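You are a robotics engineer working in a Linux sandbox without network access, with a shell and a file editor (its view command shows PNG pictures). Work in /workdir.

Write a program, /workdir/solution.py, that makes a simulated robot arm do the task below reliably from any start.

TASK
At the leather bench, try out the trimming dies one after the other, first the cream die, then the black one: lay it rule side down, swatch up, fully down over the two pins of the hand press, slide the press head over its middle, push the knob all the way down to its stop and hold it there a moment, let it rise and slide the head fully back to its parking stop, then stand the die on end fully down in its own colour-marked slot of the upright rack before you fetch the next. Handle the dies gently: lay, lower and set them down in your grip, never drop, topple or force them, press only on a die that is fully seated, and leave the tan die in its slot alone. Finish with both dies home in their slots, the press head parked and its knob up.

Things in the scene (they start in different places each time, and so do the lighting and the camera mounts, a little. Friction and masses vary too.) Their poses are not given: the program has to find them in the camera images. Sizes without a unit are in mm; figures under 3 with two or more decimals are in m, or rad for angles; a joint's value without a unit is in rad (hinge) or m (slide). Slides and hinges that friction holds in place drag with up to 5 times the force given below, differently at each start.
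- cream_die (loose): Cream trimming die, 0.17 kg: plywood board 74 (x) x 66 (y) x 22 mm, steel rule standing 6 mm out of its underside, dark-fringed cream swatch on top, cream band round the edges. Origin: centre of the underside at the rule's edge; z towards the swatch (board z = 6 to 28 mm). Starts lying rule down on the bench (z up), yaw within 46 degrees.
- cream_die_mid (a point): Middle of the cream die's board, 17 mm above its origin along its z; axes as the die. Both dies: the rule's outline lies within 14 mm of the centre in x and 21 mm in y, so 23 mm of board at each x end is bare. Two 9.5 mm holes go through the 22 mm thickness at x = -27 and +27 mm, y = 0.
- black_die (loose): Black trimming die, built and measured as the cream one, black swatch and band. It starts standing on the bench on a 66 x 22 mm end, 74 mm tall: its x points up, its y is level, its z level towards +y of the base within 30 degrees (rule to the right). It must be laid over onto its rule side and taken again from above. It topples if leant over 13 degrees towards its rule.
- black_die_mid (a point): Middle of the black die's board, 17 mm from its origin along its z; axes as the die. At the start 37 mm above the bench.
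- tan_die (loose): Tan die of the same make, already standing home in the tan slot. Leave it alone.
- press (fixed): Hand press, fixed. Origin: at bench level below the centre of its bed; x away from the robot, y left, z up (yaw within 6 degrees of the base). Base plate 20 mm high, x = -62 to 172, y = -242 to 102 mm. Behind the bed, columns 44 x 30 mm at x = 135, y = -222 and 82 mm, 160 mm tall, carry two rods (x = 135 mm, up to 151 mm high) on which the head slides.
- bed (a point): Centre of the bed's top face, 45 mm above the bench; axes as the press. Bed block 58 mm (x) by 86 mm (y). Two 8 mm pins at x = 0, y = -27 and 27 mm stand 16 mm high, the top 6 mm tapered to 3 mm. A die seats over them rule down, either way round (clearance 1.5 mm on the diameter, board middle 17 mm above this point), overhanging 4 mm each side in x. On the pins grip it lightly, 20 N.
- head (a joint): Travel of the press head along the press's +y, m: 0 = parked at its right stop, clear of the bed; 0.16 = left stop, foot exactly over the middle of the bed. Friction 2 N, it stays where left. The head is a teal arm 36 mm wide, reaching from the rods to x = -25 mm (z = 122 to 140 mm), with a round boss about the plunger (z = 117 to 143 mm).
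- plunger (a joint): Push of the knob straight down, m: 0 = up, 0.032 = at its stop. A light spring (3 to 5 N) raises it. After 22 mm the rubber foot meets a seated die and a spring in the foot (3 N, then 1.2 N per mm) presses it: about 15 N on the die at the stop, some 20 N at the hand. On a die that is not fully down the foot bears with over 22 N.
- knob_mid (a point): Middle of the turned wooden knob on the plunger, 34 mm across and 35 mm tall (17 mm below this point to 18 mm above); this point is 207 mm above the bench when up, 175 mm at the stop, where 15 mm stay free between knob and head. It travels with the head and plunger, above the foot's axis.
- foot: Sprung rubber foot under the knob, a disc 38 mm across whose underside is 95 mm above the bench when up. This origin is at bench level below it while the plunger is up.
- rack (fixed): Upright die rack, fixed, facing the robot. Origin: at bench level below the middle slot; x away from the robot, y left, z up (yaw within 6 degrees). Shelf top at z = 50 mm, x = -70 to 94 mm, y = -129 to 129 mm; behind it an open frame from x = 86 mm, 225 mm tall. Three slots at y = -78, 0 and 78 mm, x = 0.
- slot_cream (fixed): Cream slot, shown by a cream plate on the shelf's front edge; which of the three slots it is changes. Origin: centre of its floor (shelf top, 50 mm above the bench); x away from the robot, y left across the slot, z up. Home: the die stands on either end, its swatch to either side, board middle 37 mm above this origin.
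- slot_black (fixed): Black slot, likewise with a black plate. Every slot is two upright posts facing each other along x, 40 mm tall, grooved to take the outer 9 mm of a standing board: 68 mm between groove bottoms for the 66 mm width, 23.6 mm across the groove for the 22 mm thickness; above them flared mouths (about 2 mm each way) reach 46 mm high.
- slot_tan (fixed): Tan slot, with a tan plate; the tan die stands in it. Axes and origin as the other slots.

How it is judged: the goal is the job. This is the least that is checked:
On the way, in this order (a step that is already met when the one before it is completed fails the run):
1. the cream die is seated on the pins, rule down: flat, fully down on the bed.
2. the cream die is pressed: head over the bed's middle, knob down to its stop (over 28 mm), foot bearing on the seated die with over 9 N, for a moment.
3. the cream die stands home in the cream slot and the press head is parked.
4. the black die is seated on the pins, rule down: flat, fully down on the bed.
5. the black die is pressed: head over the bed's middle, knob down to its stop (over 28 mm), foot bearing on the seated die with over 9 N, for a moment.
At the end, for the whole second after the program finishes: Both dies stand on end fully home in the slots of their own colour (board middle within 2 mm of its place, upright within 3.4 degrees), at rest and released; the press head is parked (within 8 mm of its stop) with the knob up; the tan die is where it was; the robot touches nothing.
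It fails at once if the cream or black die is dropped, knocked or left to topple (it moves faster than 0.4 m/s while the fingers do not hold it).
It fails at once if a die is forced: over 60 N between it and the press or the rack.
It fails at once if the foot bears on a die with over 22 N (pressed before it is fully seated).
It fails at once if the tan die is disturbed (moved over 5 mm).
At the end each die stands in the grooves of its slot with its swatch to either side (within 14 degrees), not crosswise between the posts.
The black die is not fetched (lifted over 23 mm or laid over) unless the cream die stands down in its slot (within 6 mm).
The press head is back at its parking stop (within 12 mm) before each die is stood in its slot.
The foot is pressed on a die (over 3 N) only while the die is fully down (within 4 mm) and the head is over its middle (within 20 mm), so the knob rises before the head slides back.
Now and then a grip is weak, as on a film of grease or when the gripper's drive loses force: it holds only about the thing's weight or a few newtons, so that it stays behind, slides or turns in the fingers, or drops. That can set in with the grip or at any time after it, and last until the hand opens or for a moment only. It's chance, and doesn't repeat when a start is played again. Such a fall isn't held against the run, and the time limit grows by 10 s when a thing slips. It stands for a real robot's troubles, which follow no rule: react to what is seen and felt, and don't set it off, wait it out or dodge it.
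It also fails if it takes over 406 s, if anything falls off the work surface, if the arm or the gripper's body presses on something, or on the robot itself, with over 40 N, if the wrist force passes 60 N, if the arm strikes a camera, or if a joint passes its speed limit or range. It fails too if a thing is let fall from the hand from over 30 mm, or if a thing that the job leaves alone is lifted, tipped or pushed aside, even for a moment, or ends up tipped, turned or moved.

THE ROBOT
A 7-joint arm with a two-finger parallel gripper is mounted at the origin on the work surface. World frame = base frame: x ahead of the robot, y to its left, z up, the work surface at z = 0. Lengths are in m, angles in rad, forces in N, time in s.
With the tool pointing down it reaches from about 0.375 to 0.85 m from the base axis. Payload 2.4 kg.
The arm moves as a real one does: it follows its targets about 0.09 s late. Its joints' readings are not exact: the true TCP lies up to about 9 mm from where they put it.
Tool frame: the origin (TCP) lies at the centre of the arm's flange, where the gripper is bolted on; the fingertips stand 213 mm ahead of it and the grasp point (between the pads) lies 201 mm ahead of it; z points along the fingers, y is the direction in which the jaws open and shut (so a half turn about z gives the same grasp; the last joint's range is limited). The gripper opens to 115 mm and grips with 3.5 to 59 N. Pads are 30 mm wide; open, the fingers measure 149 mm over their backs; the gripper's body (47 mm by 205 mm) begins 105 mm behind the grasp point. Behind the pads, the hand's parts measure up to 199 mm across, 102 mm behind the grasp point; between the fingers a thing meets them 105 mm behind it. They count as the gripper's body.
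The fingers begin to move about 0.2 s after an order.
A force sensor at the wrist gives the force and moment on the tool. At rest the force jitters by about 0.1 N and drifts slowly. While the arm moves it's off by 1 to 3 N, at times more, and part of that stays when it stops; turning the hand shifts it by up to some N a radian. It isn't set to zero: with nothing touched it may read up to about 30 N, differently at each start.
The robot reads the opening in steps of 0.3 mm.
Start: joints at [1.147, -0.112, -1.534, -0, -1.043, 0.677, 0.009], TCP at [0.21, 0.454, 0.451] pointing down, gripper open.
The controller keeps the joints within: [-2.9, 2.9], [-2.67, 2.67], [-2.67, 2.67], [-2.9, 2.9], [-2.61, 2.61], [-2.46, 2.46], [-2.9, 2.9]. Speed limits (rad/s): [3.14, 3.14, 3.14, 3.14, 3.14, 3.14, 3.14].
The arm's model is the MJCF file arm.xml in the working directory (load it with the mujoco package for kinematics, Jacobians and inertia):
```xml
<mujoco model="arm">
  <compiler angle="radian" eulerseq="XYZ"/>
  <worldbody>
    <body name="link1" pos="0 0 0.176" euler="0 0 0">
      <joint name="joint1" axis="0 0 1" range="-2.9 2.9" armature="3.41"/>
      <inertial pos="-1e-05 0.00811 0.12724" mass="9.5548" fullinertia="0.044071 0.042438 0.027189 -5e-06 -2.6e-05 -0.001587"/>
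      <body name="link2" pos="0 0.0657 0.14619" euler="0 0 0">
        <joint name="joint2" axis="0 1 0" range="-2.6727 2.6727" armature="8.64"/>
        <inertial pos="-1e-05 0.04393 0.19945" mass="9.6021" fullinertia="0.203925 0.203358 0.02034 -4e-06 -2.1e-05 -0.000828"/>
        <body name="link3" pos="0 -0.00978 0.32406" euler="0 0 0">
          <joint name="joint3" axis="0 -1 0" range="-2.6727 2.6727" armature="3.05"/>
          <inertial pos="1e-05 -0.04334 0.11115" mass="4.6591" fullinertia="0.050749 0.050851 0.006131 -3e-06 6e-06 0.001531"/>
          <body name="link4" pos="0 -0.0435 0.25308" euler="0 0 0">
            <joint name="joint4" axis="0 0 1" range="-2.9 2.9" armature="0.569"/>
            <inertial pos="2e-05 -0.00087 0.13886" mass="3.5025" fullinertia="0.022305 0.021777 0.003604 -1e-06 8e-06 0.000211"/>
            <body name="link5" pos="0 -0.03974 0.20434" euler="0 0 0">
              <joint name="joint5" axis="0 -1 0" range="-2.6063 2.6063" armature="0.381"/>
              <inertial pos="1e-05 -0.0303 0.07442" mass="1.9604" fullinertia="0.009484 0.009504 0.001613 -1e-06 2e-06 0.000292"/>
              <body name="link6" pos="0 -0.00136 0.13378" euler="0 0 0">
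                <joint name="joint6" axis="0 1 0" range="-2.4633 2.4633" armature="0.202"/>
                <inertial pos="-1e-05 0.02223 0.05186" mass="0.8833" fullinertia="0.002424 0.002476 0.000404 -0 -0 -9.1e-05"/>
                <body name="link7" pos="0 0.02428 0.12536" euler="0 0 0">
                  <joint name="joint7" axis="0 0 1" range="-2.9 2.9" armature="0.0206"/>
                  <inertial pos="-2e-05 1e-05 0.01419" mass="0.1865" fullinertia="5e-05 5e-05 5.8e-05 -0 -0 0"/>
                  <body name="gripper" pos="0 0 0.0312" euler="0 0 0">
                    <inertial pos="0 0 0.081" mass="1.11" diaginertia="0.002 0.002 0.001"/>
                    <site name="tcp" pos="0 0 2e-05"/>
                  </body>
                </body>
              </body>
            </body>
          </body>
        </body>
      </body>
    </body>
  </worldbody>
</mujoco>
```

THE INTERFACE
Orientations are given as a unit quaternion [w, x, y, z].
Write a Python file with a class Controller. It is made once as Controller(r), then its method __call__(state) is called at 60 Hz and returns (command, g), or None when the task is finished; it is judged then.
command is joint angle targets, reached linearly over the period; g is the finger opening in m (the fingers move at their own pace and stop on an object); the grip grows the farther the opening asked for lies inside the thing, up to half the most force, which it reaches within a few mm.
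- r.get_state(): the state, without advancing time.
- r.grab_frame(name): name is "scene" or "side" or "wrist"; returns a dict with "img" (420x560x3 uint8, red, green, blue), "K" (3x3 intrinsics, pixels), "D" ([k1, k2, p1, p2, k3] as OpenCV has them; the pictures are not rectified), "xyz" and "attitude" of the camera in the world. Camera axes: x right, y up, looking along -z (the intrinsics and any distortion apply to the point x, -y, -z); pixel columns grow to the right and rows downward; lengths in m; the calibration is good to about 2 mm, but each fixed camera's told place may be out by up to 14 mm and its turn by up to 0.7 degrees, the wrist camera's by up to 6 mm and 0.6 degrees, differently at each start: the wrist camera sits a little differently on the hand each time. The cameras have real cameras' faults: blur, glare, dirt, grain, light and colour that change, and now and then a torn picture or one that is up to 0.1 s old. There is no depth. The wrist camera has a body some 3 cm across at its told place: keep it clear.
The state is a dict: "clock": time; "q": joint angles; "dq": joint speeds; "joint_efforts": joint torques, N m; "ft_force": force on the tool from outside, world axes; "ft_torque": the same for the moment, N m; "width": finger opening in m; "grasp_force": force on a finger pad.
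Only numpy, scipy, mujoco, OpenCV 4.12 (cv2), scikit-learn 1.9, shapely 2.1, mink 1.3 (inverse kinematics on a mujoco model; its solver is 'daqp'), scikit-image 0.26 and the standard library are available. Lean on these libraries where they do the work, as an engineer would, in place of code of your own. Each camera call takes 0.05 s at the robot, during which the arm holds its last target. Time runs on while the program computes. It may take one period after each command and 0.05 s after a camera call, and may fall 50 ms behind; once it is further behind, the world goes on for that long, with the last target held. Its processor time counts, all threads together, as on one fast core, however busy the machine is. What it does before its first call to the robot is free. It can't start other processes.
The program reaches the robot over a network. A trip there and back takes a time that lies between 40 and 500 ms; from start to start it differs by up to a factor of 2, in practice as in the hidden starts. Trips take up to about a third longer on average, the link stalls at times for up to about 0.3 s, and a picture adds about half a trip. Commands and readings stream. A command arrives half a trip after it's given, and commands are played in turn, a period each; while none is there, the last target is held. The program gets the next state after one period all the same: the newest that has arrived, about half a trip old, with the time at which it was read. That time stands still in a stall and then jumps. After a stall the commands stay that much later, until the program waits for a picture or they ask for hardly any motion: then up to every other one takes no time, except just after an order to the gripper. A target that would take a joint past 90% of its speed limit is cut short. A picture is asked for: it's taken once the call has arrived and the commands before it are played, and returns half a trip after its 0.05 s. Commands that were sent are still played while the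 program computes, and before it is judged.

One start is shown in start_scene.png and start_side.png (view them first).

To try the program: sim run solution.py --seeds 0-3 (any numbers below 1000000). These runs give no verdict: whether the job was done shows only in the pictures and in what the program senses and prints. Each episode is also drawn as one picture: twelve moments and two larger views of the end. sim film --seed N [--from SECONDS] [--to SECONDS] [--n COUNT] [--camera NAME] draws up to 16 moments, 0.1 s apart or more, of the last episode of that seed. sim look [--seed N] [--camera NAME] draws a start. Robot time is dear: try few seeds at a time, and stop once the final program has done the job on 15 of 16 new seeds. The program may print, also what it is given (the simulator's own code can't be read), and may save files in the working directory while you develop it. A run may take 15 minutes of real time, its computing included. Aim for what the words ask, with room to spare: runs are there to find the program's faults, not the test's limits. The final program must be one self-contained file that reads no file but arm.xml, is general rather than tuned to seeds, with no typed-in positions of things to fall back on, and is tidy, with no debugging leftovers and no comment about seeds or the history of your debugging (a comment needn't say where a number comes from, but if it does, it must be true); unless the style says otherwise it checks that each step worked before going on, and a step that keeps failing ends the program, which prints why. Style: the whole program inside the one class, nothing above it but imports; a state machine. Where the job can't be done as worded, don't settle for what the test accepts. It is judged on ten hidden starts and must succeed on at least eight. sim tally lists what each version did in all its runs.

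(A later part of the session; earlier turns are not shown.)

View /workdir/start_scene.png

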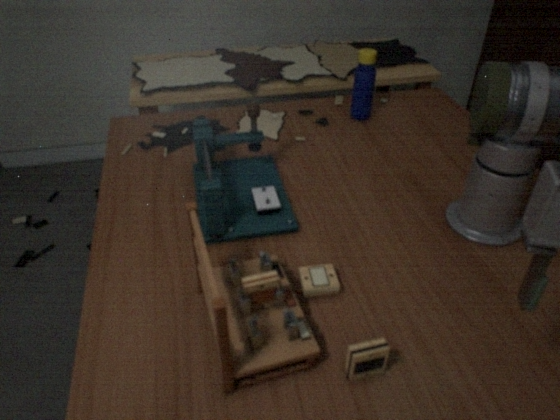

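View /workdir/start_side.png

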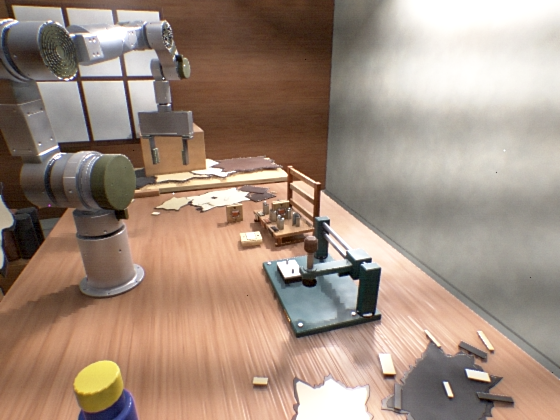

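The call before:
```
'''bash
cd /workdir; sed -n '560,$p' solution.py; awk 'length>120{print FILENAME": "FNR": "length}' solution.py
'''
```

```text
        if hand[2, 2] > -0.4 or abs(self.angles(hand)[0] - bearing) > 2.6:
            return False
        outside = self.backed_off(hand, 0.085)
        path = self.between(self.hand_pose(outside[:3, 3]), outside, 8) + self.between(outside, hand, 3)
        joints = self.follow(path, self.posture_task.target_q + bearing * np.array([1, 0, 0, 0, 0, 0, 1]))
        return joints is not None and (abs(joints[-3:]) < self.COMFORTABLE_JOINTS).all()

    # ------------------------------------------------------------------ solids

    @staticmethod
    def box(*spans):
        """The matrix that maps the cube [-1, 1]^3 onto a box given by three spans in mm."""
        spans = np.array(spans) / 1e3
        matrix = np.diag([*(spans[:, 1] - spans[:, 0]) / 2, 1])
        matrix[:3, 3] = spans.mean(1)
        return matrix

    def hand_boxes(self, opening):
        """Two fingers, the gripper's body, the camera and the two wrist links."""
        half = opening * 500
        return np.array([self.box((-15, 15), (half, half + 17), (-105, 12)),
                         self.box((-15, 15), (-half - 17, -half), (-105, 12)),
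                         self.box((-24, 24), (-103, 103), (-201, -102)),
                         self.box((-105, -24), (-36, 12), (-205, -158)),
                         self.box((-50, 50), (-50, 50), (-290, -201)),
                         self.box((-75, 75), (-75, 75), (-400, -290))])

    def die_boxes(self):
        return np.array([self.box((-37, 37), (-33, 33), (-11, 11)), self.box((-14, 14), (-21, 21), (-17, -11))])

    def floor_boxes(self):
        """What a die can rest on: the bench, the press's plate and bed, and the rack's shelf."""
        boxes = [self.box((-2000, 2000), (-2000, 2000), (-100, 0))]
        if "rack" in self.things:
            boxes += [self.things["press"] @ self.box((-62, 172), (-242, 102), (0, 18)),
                      self.things["press"] @ self.box((-29, 29), (-43, 43), (20, 45)),
                      self.things["rack"] @ self.box((-70, 94), (-129, 129), (0, 50))]
        return np.array(boxes)

    def scene_boxes(self, skip=None, floors=True):
        boxes = [self.box((-170, 170), (-170, 170), (0, 430))]  # the robot's own column and shoulder
        boxes += list(self.floor_boxes()) if floors else []
        if "rack" in self.things:
            y = (self.head - self.HEAD_TRAVEL) * 1e3
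            press = [((113, 157), (c - 15, c + 15), (20, 160)) for c in (-222, 82)]
            press += [((-4, 4), (c - 4, c + 4), (45, 61)) for c in (-27, 27)]
            press += [((125, 145), (-222, 82), (100, 151)), ((-25, 135), (y - 22, y + 22), (117, 143)),
                      ((105, 165), (y - 35, y + 35), (95, 165)), ((-19, 19), (y - 19, y + 19), (95, 225))]
            rack = [((86, 106), (-140, 140), (0, 225)), ((-75, 94), (-135, 135), (0, 46))]
            rack += [(x, (s * 1e3 - 17, s * 1e3 + 17), (50, 96)) for s in self.SLOT_Y for x in ((-39, -25), (25, 39))]
            boxes += [self.things["press"] @ self.box(*b) for b in press]
            boxes += [self.things["rack"] @ self.box(*b) for b in rack]
            if "tan" not in self.things:
                boxes.append(self.things["rack"] @ self.box((-33, 33), (-95, 95), (96, 124)))
        for name in ("cream", "black", "tan"):
            if name in self.things and name != skip:
                boxes += list(self.things[name] @ self.die_boxes())
        return np.array(boxes)

    @staticmethod
    def gap(first, second):
        """A lower bound on the distance between two sets of boxes, by separating axes."""
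        a, b = np.broadcast_arrays(first[:, None, :3].swapaxes(2, 3), second[None, :, :3].swapaxes(2, 3))
        sides = np.concatenate([a[:, :, :3], b[:, :, :3]], 2)
        crossed = np.cross(a[:, :, :3, None], b[:, :, None, :3]).reshape(*a.shape[:2], 9, 3)
        axes = np.concatenate([sides, crossed], 2)
        length = np.linalg.norm(axes, axis=3)
        apart = abs(axes @ (a[:, :, 3] - b[:, :, 3])[..., None])[..., 0] - abs(axes @ sides.swapaxes(2, 3)).sum(3)
        return np.where(length > 1e-9, apart / np.maximum(length, 1e-9), -1).max(2).min()

    def clearance(self, hand, opening, in_transit, floors=True):
        """Room round the hand. In transit the current die counts too, as load or as obstacle."""
        moving, skip = self.hand_boxes(opening), self.die
        if in_transit and self.grip is not None:
            moving = np.concatenate([moving, self.grip @ self.die_boxes()])
        elif in_transit:
            skip = None
        return self.gap(hand @ moving, self.scene_boxes(skip, floors))

    @staticmethod
    def hidden(eye, points, boxes):
        """Which points cannot be seen from `eye` because a box is in the way."""
        inverse = np.linalg.inv(boxes)
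        start = (inverse @ np.append(eye, 1))[:, None, :3]
        ray = (points - eye) @ inverse[:, :3, :3].swapaxes(1, 2) + 1e-12
        enter = ((-np.sign(ray) - start) / ray).max(2)
        leave = ((np.sign(ray) - start) / ray).min(2)
        return ((enter < leave) & (enter < 0.985) & (leave > 0)).any(0)

    # ------------------------------------------------------------------ motion

    @staticmethod
    def pose(shift=(0, 0, 0), turn=(0, 0, 0)):
        matrix = np.eye(4)
        matrix[:3, :3] = cv2.Rodrigues(np.array(turn, float))[0]
        matrix[:3, 3] = shift
        return matrix

    def hand_pose(self, place, yaw=0.0, tilt=0.0, roll=0.0):
        """At zero angles the fingers point down, the jaws open along y and the camera is on +x."""
        matrix = self.pose(place)
        matrix[:3, :3] = Rotation.from_euler("ZXY", [yaw, roll, tilt]).as_matrix() * [-1, 1, -1]
        return matrix

    @staticmethod
    def angles(hand):
        """Yaw, roll and tilt of a hand pose; the yaw is on the branch that the last joint reaches."""
        yaw, roll, tilt = Rotation.from_matrix(hand[:3, :3] * [-1, 1, -1]).as_euler("ZXY")
        bearing = np.arctan2(hand[1, 3], hand[0, 3])
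        return np.array([bearing + (yaw - bearing + np.pi) % (2 * np.pi) - np.pi, roll, tilt])

    def between(self, start, end, count):
        ends = [np.r_[p[:3, 3], self.angles(p)] for p in (start, end)]
        return [self.hand_pose(x[:3], x[3], x[5], x[4]) for x in np.linspace(*ends, count)]

    def raised(self, pose, height):
        return self.pose((0, 0, height)) @ pose

    def backed_off(self, hand, distance=0.06):
        return hand @ self.pose((0, 0, -distance))

    @staticmethod
    def difference(a, b):
        cosine = (np.sum(a[:3, :3] * b[:3, :3]) - 1) / 2
        return np.linalg.norm(a[:3, 3] - b[:3, 3]), np.arccos(np.clip(cosine, -1, 1))

    def nearest(self, pose, options):
        return min(options, key=lambda option: self.difference(pose, option)[1])

    def forward(self, q):
        self.data.qpos[:] = q
        mujoco.mj_kinematics(self.model, self.data)
        matrix = np.eye(4)
        matrix[:3, :3] = self.data.site_xmat[0].reshape(3, 3)
        matrix[:3, 3] = self.data.site_xpos[0] + self.GRASP_POINT * matrix[:3, 2]
        return matrix

    def hand(self):
        return self.forward(self.state["q"] + self.calibration[6:])

    def solve(self, hand, q, rounds):
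        """Joint targets, near q, that bring the hand to a pose."""
        self.reach_task.set_target(mink.SE3.from_matrix(self.backed_off(hand, self.GRASP_POINT)))
        self.config.update(q + self.calibration[6:])
        for _ in range(rounds):
            step = mink.solve_ik(self.config, [self.reach_task, self.posture_task], 1.0, "daqp",
                                 damping=1e-7, limits=self.limits)
            self.config.integrate_inplace(step, 1.0)
        return self.config.q - self.calibration[6:]

    def follow(self, path, q):
        """Joint targets along a path of hand poses, or None if the arm cannot follow it."""
        joints = []
        for index, hand in enumerate(path):
            q = self.solve(hand, q, 3 if 0 < index < len(path) - 1 else 6)
            shift, turn = self.difference(self.forward(q + self.calibration[6:]), hand)
            if shift > 0.002 or turn > 0.01:
                return None
            joints.append(q)
        return np.array(joints)

    def move(self, goal, speed=0.2, limit=16):
        """A smooth straight move that stops short if the hand meets something."""
        start = self.target
        distance = np.linalg.norm(goal[:3, 3] - start[:3, 3])
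        swing = np.linalg.norm(self.angles(goal) - self.angles(start))
        count = 3 + int(distance / 0.03 + swing / 0.15)
        joints = self.follow(self.between(start, goal, count), self.q)
        if joints is None:
            raise self.Setback("the pose is out of reach", self.recovery())
        joints += np.linspace(self.q - joints[0], np.zeros(7), count)
        spline = CubicSpline(np.linspace(0, 1, count), joints)
        pace = 0.7 if self.grip is not None else 1.0
        duration = max(0.45, distance / speed / pace, 1.6 * np.sqrt(distance),
                       abs(np.diff(joints, axis=0)).max() * (count - 1) / pace)
        before = self.force()
        for u in np.linspace(0, 1, int(duration * self.RATE) + 1)[1:]:
            self.q = spline(u ** 3 * (10 - 15 * u + 6 * u * u))
            self.target = self.forward(self.q + self.calibration[6:])
            yield from self.tick()
            if np.linalg.norm(self.force() - before) > limit:
                yield from self.recoil(start)
                raise self.Setback("the hand met something on its way", self.recovery())
        self.target = goal

    def recoil(self, start):
        """Go back to a little before where the arm was when it felt a contact."""
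        here = self.hand()
        away = start[:3, 3] - here[:3, 3]
        back = self.pose(away * min(1, 0.008 / (np.linalg.norm(away) + 1e-9))) @ here
        for self.q in np.linspace(self.q, self.solve(back, self.q, 4), 15):
            yield
        self.target = back
        yield from self.wait(0.5)

    def recovery(self):
        if self.grip is not None:
            return "set_down"
        return "park_head" if self.head > 0 else "search" if self.slots else "survey"

    def routes(self, start, goal):
        """Ways between two poses, best first: straight, over the top, and over the top upright."""
        yield [start, goal]
        for upright, level in itertools.product((False, True), np.arange(max(start[2, 3], goal[2, 3]), 0.36, 0.02)):
            a, b = (self.raised(p, level - p[2, 3]) for p in (start, goal))
            middle = [self.hand_pose(p[:3, 3], self.angles(p)[0]) for p in (a, b) if upright]
            yield [start, a, *middle, b, goal]

    def route_to(self, goal, opening):
        """The stops of the first route that is clear and that the arm can follow, or None."""
        margin = min(0.015, *(self.clearance(p, opening, True) - 0.002 for p in (self.target, goal)))
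        for route in self.routes(self.target, goal):
            legs = [(a, b, np.dot(self.difference(a, b), (50, 6))) for a, b in itertools.pairwise(route)]
            path = [p for a, b, size in legs for p in self.between(a, b, 2 + int(size))]
            if all(self.clearance(p, opening, True) >= margin for p in path):
                joints = self.follow(path, self.q)
                if joints is not None and (abs(joints) - 0.1 < np.maximum(self.COMFORTABLE_JOINTS, abs(self.q))).all():
                    return [stop for _, stop, size in legs if size > 0.005]
        return None

    def travel(self, goal):
        stops = self.route_to(goal, max(self.opening, self.state["width"]))
        if stops is None:
            raise self.Setback("no clear way for the hand", self.recovery())
        for stop in stops:
            yield from self.move(stop)

    def feel(self, direction, distance, speed, limit, zero, give=False):
        """Creep along a direction; True if a force of `limit` against it ends the move."""
        while distance > 0:
            force = self.force() - zero
            against = -force @ direction
            if against > limit:
                return True
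            step = speed * np.clip((limit - against) / 6, 0.4, 1) / self.RATE if self.stale < 3 else 0
            distance -= step
            yield from self.nudge(direction * step + give * self.sidestep(force, direction))
        return False

    def hold_force(self, direction, wanted, seconds, zero, give=False):
        for _ in range(int(seconds * self.RATE)):
            force = self.force() - zero
            speed = np.clip((wanted + force @ direction) * 2.5e-4, -0.004, 0.002) * (self.stale < 3)
            yield from self.nudge(direction * speed / self.RATE + give * self.sidestep(force, direction))

    def ease_off(self, direction):
        """Stop pushing into a contact made along `direction`, without coming away from it."""
        lead = max(0.0, (self.target[:3, 3] - self.hand()[:3, 3]) @ direction)
        for _ in range(12):
            yield from self.nudge(-direction * lead / 12)
        yield from self.wait(0.1)

    def sidestep(self, force, direction):
        """One period's step that gives way to a force across the direction of travel."""
        across = force - direction * (force @ direction)
        size = np.linalg.norm(across) + 1e-9
        return across / size * np.clip((size - 2.5) * 4e-4, 0, 0.003) * (self.stale < 3) / self.RATE

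    def nudge(self, shift):
        self.target = self.pose(shift) @ self.target
        self.q = self.solve(self.target, self.q, 1)
        yield from self.tick()

    def tick(self):
        """Let one period pass, watching that a held die is still between the fingers."""
        yield
        if self.grip is not None:
            self.empty = self.empty + 1 if self.state["grasp_force"] < 0.2 else 0
            if self.empty > 6:
                yield from self.brake()
                raise self.Setback("the die slipped out of the fingers", "search")

    def brake(self):
        velocity = np.array(self.state["dq"]) * (np.linalg.norm(self.state["dq"]) > 0.1)
        for share in np.linspace(1, 0, 10):
            self.q = self.q + velocity * share / self.RATE
            yield
        self.target = self.forward(self.q + self.calibration[6:])

    def wait(self, seconds):
        for _ in range(int(seconds * self.RATE)):
            yield

    def force(self):
        return np.mean(self.forces, 0)

    def settle(self):
        yield from self.wait(0.3)
        for _ in range(self.RATE):
            if self.stale < 2 and abs(self.state["q"] - self.q).max() < 0.003 and abs(self.state["dq"]).max() < 0.02:
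                break
            yield

    def tare(self):
        """The force reading with nothing touched; rises first if the hand rests on something."""
        yield from self.settle()
        yield from self.wait(0.15)
        for _ in range(3):
            if (self.force() - self.free_force)[2] < 9:
                return self.force()
            yield from self.move(self.raised(self.target, 0.012), speed=0.03, limit=np.inf)
< truncated lines 302-454 >
...=axes @ (x * sigma)[3:6]) @ guess
            pose[:3, 3] = guess[:3, 3] + axes @ (x * sigma)[:3]
            return pose

        def errors(x):
            pose = moved(x)
            return np.concatenate([x] + [self.residuals(m, camera @ pose, reach, x[6] * sigma[6])
                                         for m, camera in matches])

        x = np.zeros(7)
        for reach in reaches:
            matches = [(self.measure(view, self.edges[name], moved(x), boxes, reach), camera)
                       for view, boxes, camera in zip(views, blockers, cameras)]
            matches = [(m, camera) for m, camera in matches if m]
            if not matches:
                return guess, 0.0
            x = least_squares(errors, x, max_nfev=4).x
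        return moved(x), self.support([(m, camera @ moved(x)) for m, camera in matches], bloom=x[6] * sigma[6])

    def adjust(self, views, reaches):
        """Fit the calibration and the places of all things to all views; returns each thing's support."""
        names = ["press", "rack", "cream", "black"]
        sigma = np.r_[[0.003] * 3, [0.006] * 3, [0.005] * 7, [0.02, 0.02, 0.1] * len(names)]
        start = [self.things[name] for name in names]

        def unpack(x):
            values = x * sigma
            poses = [self.pose((*(pose[:2, 3] + v[:2]), 0), (0, 0, v[2])) @ self.pose((*-pose[:2, 3], 0)) @ pose
                     for pose, v in zip(start, values[13:].reshape(-1, 3))]
            return values[:13], poses, [np.linalg.inv(self.camera(view, values[:13])) for view in views]

        def errors(x):
            _, poses, cameras = unpack(x)
            return np.concatenate([x] + [self.residuals(m, cameras[i] @ poses[j], reach) for i, j, m in matches])

        x = np.r_[self.calibration, np.zeros(3 * len(names))] / sigma
        for reach in reaches:
            matches = []
            for j, name in enumerate(names):
                scene = self.scene_boxes(skip=name)
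                for i, view in enumerate(views):
                    blockers = np.concatenate([self.hand_in(view), scene])
                    if match := self.measure(view, self.edges[name], self.things[name], blockers, reach):
                        matches.append((i, j, match))
            x = least_squares(errors, x, max_nfev=4).x
            self.calibration, poses, cameras = unpack(x)
            self.things.update(zip(names, poses))
        return {name: self.support([(m, cameras[i] @ poses[j]) for i, j, m in matches if j == k])
                for k, name in enumerate(names)}

    def detect(self, name, view, rest, height, yaws, count=3):
        """Likely poses of a thing resting as `rest`, from the edges of its faces at a height.

        The picture is rectified onto that plane and its edge directions are matched to the model's.
        """
        cell, camera = 0.0015, self.camera(view)
        centre = camera[:3, 3] + camera[:3, 2] * (height - camera[2, 3]) / camera[2, 2]
        xs, ys = (c + np.arange(-144, 144) * cell for c in centre[:2])
        plane = np.dstack([*np.meshgrid(xs, ys), np.full((len(ys), len(xs)), height)])
        grid = self.project(view, np.linalg.inv(camera), plane).astype(np.float32)
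        blocked = self.hidden(camera[:3, 3], plane[2::4, 2::4].reshape(-1, 3), self.hand_in(view))
        valid = cv2.remap(np.ones(view.image.shape[:2], np.uint8), grid, None, cv2.INTER_NEAREST)
        valid *= ~blocked.reshape(len(ys) // 4, -1).repeat(4, 0).repeat(4, 1)
        image = np.log(cv2.GaussianBlur(cv2.remap(view.image, grid, None, cv2.INTER_LINEAR), (0, 0), 0.7) + 15)
        gx, gy = cv2.Scharr(image, -1, 1, 0) / 32, cv2.Scharr(image, -1, 0, 1) / 32
        gain = cv2.erode(valid, np.ones((7, 7), np.uint8)) / ((gx ** 2 + gy ** 2).mean(2) + 0.05 ** 2)
        field = [cv2.GaussianBlur(f.mean(2) * gain, (0, 0), 0.8) for f in (gx ** 2 - gy ** 2, 2 * gx * gy)]

        edges = self.edges[name]
        edges = edges[(edges[:, 6:9] @ rest[2, :3] > 0.9) & (abs(self.apply(rest, edges[:, :3])[:, 2] - height) < 0.002)]
        points = self.apply(rest, np.linspace(edges[:, :3], edges[:, 3:6], 6)[1:].reshape(-1, 3))
        inward = np.tile(edges[:, 9:12] @ rest[:3, :3].T, (5, 1))
        directions = np.arctan2(inward[:, 1], inward[:, 0])
        radius = int(np.linalg.norm(points[:, :2], axis=1).max() / cell) + 2
        yaws, scores = np.radians(yaws), []
        for yaw in yaws:
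            columns, rows = np.rint(self.apply(self.pose(turn=(0, 0, yaw)), points)[:, :2] / cell).astype(int).T + radius
            score = 0
            for channel, wave in zip(field, (np.cos, np.sin)):
                kernel = np.zeros((2 * radius + 1,) * 2, np.float32)
                np.add.at(kernel, (rows, columns), wave(2 * (directions + yaw)))
                score = score + cv2.filter2D(channel, -1, kernel, borderType=cv2.BORDER_CONSTANT)
            scores.append(score)
        best, poses = np.max(scores, 0), []
        for _ in range(count):
            row, column = np.unravel_index(best.argmax(), best.shape)
            yaw = yaws[np.argmax([score[row, column] for score in scores])]
            poses.append(self.pose((xs[column], ys[row], 0), (0, 0, yaw)) @ rest)
            cv2.circle(best, (int(column), int(row)), 10, -1, -1)
        return poses

    def read_slots(self, views):
        """Tell the slots apart by their plates' brightness, and check that the tan die agrees."""
        rack, samples = self.things["rack"], [[], [], []]
        for view, (k, y) in itertools.product(views, enumerate(self.SLOT_Y)):
            points = np.array([(-0.057, y + d, 0.0515) for d in (-0.01, 0, 0.01, -0.032, 0.032)])
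            camera = self.camera(view)
            pixels = self.project(view, np.linalg.inv(camera) @ rack, points)
            blockers = np.concatenate([self.hand_in(view), self.scene_boxes(floors=False)])
            inside = (pixels > 3).all() and (pixels < np.array(view.image.shape[1::-1]) - 4).all()
            if inside and not self.hidden(camera[:3, 3], self.apply(rack, points), blockers).any():
                shade = [cv2.getRectSubPix(view.image, (3, 3), tuple(p))[..., 1:].mean() for p in pixels]
                samples[k].append(np.mean(shade[:3]) / np.mean(shade[3:]))
        if not all(samples):
            raise self.Setback("cannot see the slots' plates", "survey")
        order = np.argsort([np.median(s) for s in samples])
        self.slots = {colour: self.SLOT_Y[k] for colour, k in zip(("black", "tan", "cream"), order)}
        self.things["tan"] = self.home_pose(np.eye(4), "tan")
        scores = {}
        for colour, side in itertools.product(self.slots, (1, -1)):
            guess = self.home_pose(self.pose(turn=(side * np.pi / 2, 0, 0)), colour)
            scores[colour, side] = self.fit("tan", views, guess, (1, 1, 1, 1, 1, 1), reaches=(3, 2))
        colour, side = max(scores, key=lambda key: scores[key][1])
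        if colour != "tan":
            self.slots = {}
            raise self.Setback("the tan die and the slots' plates do not agree", "survey")
        self.things["tan"] = scores[colour, side][0]

    def confirm_die(self, spread):
        """Measure the resting die where it is believed to be, stepping back if the view is poor."""
        guess = self.things[self.die]
        pose, score = self.fit(self.die, [(yield from self.picture())], guess, spread)
        if score < self.GOOD_FIT:
            yield from self.move(self.backed_off(self.target, 0.025))
            views = [self.view, (yield from self.picture())]
            pose, score = max((self.fit(self.die, views, self.pose((x, y, 0)) @ guess, spread)
                               for x, y in itertools.product((0, -0.008, 0.008), repeat=2)), key=lambda f: f[1])
            if score < self.FAIR_FIT:
                raise self.Setback(f"the {self.die} die is not where it should be", "search")
        self.things[self.die] = self.rested(pose)

    def sight(self, fixture):
        """Correct a fixture's place from the latest picture, which shows it beside the held die."""
        self.things[self.die] = self.hand() @ self.grip
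        pose, score = self.fit(fixture, [self.view], self.things[fixture], (0.7, 0.7, 0.01, 0.01, 0.01, 0.01), reaches=(2, 2))
        if score > self.FAIR_FIT and self.difference(pose, self.things[fixture])[0] < 0.002:
            self.things[fixture] = pose

    def rested(self, die):
        """The pose made level, if the die evidently lies or stands flat on a known surface."""
        axis, sign = self.upward_axis(die)
        height = self.DIE_HALF[axis] + (0.006 if (axis, sign) == (2, 1) else 0)
        floor = min((0, 0.02, 0.045, 0.05), key=lambda z: abs(die[2, 3] - height - z))
        if abs(die[2, axis]) < np.cos(0.05) or abs(die[2, 3] - height - floor) > 0.003:
            return die
        level = self.pose(turn=np.cross(die[:3, axis] * sign, self.UP)) @ die
        level[:3, 3] = *die[:2, 3], height + floor
        return level

    def check_grip(self):
        """Measure the die in the hand; returns how far it has shifted and turned since last time."""
        for _ in range(2):
            view = yield from self.picture()
            hand = self.forward(view.q + self.calibration[6:])
            pose, score = self.fit(self.die, [view], hand @ self.grip, (2, 1, 0.7, 0.5, 0.7, 1.5), hand[:3, :3])
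            slid = self.fit(self.die, [view], pose, (5, 1, 5, 0.5, 8, 1), hand[:3, :3], (8, 5, 3, 2))
            if score < self.GOOD_FIT + 0.04 or self.grip_is_weak():
                slid = max(slid, self.find_in_hand(view, hand), key=lambda f: f[1])
            if slid[1] > max(score + 0.12, self.GOOD_FIT - 0.04):
                pose, score = slid
            if score > self.FAIR_FIT:
                grip = np.linalg.inv(hand) @ pose
                change, self.grip = self.difference(grip, self.grip), grip
                return change
            for _ in range(10):
                yield from self.tick()
        self.say("The die is hard to see in the hand; going on by feel.")
        return 0.0, 0.0

    def find_in_hand(self, view, hand):
        """Search the ways a die can slide and turn between the pads."""
        seen, blockers, tried = np.linalg.inv(self.camera(view)), self.hand_in(view), []
        for x, z, turn in itertools.product(range(-24, 25, 8), range(-12, 37, 8), range(-90, 91, 15)):
            grip = self.pose(turn=(0, np.radians(turn), 0)) @ self.grip
            grip[:3, 3] = self.grip[:3, 3] + (x / 1e3, 0, z / 1e3)
            if match := self.measure(view, self.edges[self.die], hand @ grip, blockers, 5):
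                tried.append((self.support([(match, seen @ hand @ grip)], 3), hand @ grip))
        tried.sort(key=lambda t: -t[0])
        return max((self.fit(self.die, [view], guess, (6, 1, 6, 0.5, 10, 1), hand[:3, :3]) for _, guess in tried[:12]),
                   key=lambda f: f[1], default=(None, 0))

    def look_down_on(self, x, y):
        """A picture from as low over a place as is safe with a stray die about."""
        radius = np.hypot(x, y)
        x, y = np.multiply((x, y), np.clip(radius, 0.39, 0.7) / radius)
        for height in np.arange(0.17, 0.3, 0.02):
            hand = self.hand_pose((x, y, height))
            if self.clearance(hand, self.MAX_OPENING, False) > 0.04:
                break
        yield from self.travel(hand)
        return (yield from self.picture())

    def die_candidates(self, view):
        """Poses that the current die may have come to rest in, any way up on any surface."""
        floors = self.floor_boxes()
        for turn, middle, top in (((0, 0, 0), 0.017, 0.028), ((np.pi, 0, 0), 0.011, 0.022),
                                  ((0, -np.pi / 2, 0), 0.037, 0.074), ((np.pi / 2, 0, 0), 0.033, 0.066)):
            for level, floor in ((0, floors[0]), (0.02, floors[1]), (0.05, floors[2]), (0.05, floors[3]), (0.096, floors[3])):
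                if level and np.linalg.norm(floor[:2, 3] - self.camera(view)[:2, 3]) > 0.3:
                    continue
                rest = self.pose((0, 0, level + middle), turn)
                for pose in self.detect(self.die, view, rest, level + top, range(0, 180, 9), 3 if level else 4):
                    over = abs(np.linalg.solve(floor, pose[:, 3])[:2]) - 1 < 0.025 / np.linalg.norm(floor[:3, :2], axis=0)
                    if over.all():
                        yield pose
                        if top > 0.05:
                            yield pose @ self.pose(turn=np.pi * pose[2, :3])

    def best_fits(self, views, guesses, count):
        """The best distinct fits of the current die that are not one of the other dies."""
        others = [self.things[name][:3, 3] for name in ("cream", "black", "tan") if name != self.die]
        fits = [self.fit(self.die, views, guess, (8, 8, 6, 6, 6, 8), reaches=(7, 4, 2)) for guess in guesses
                if np.linalg.norm(others - guess[:3, 3], axis=1).min() > 0.03]
        best = []
        for pose, score in sorted(fits, key=lambda f: -f[1]):
            sunk = self.gap(pose @ self.die_boxes(), self.floor_boxes()) < -0.005
            if not sunk and all(np.dot(self.difference(pose, other), (1, 0.05)) > 0.008 for other, _ in best):
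                best.append((pose, score))
        return best[:count]

    def find_lost_die(self, guesses):
        """Look where the die was last known and then farther afield; two views must agree."""
        x, y = guesses[-1][:2, 3]
        guesses = guesses + [self.seat_pose(guesses[-1]), self.home_pose(guesses[-1])]
        for dx, dy in ((-0.03, 0), (-0.03, 0.13), (-0.03, -0.13), (-0.13, 0), (0.08, 0)):
            first = yield from self.look_down_on(x + dx, y + dy)
            fits = self.best_fits([first], guesses, 1)
            if not fits or fits[0][1] < self.GOOD_FIT + 0.1:
                fits = self.best_fits([first], guesses + list(self.die_candidates(first)), 6)
            if not fits or fits[0][1] < 0.3:
                continue
            u, v = fits[0][0][:2, 3]
            views = [first, (yield from self.look_down_on(u - 0.02, v + np.copysign(0.05, v - y - dy)))]
            fits = self.best_fits(views, [pose for pose, _ in fits], 2)
            if fits and fits[0][1] < self.GOOD_FIT + 0.05:
                leaning = [self.raised(pose, 0.008) @ self.pose(turn=angle * axis) for pose, _ in fits
                           for axis in np.eye(3) for angle in (-0.6, -0.3, 0.3, 0.6)]
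                fits = self.best_fits(views, [pose for pose, _ in fits] + leaning, 1)
            if fits and fits[0][1] > self.FAIR_FIT + 0.05:
                return self.rested(self.fit(self.die, views, fits[0][0], (3, 3, 3, 3, 3, 3), reaches=(3, 2))[0])
        raise self.Setback(f"cannot find the {self.die} die")
solution.py: 538: 123
solution.py: 542: 123
solution.py: 544: 125
solution.py: 1082: 121
solution.py: 1089: 121
solution.py: 1147: 126
solution.py: 1210: 126
solution.py: 1215: 122
```

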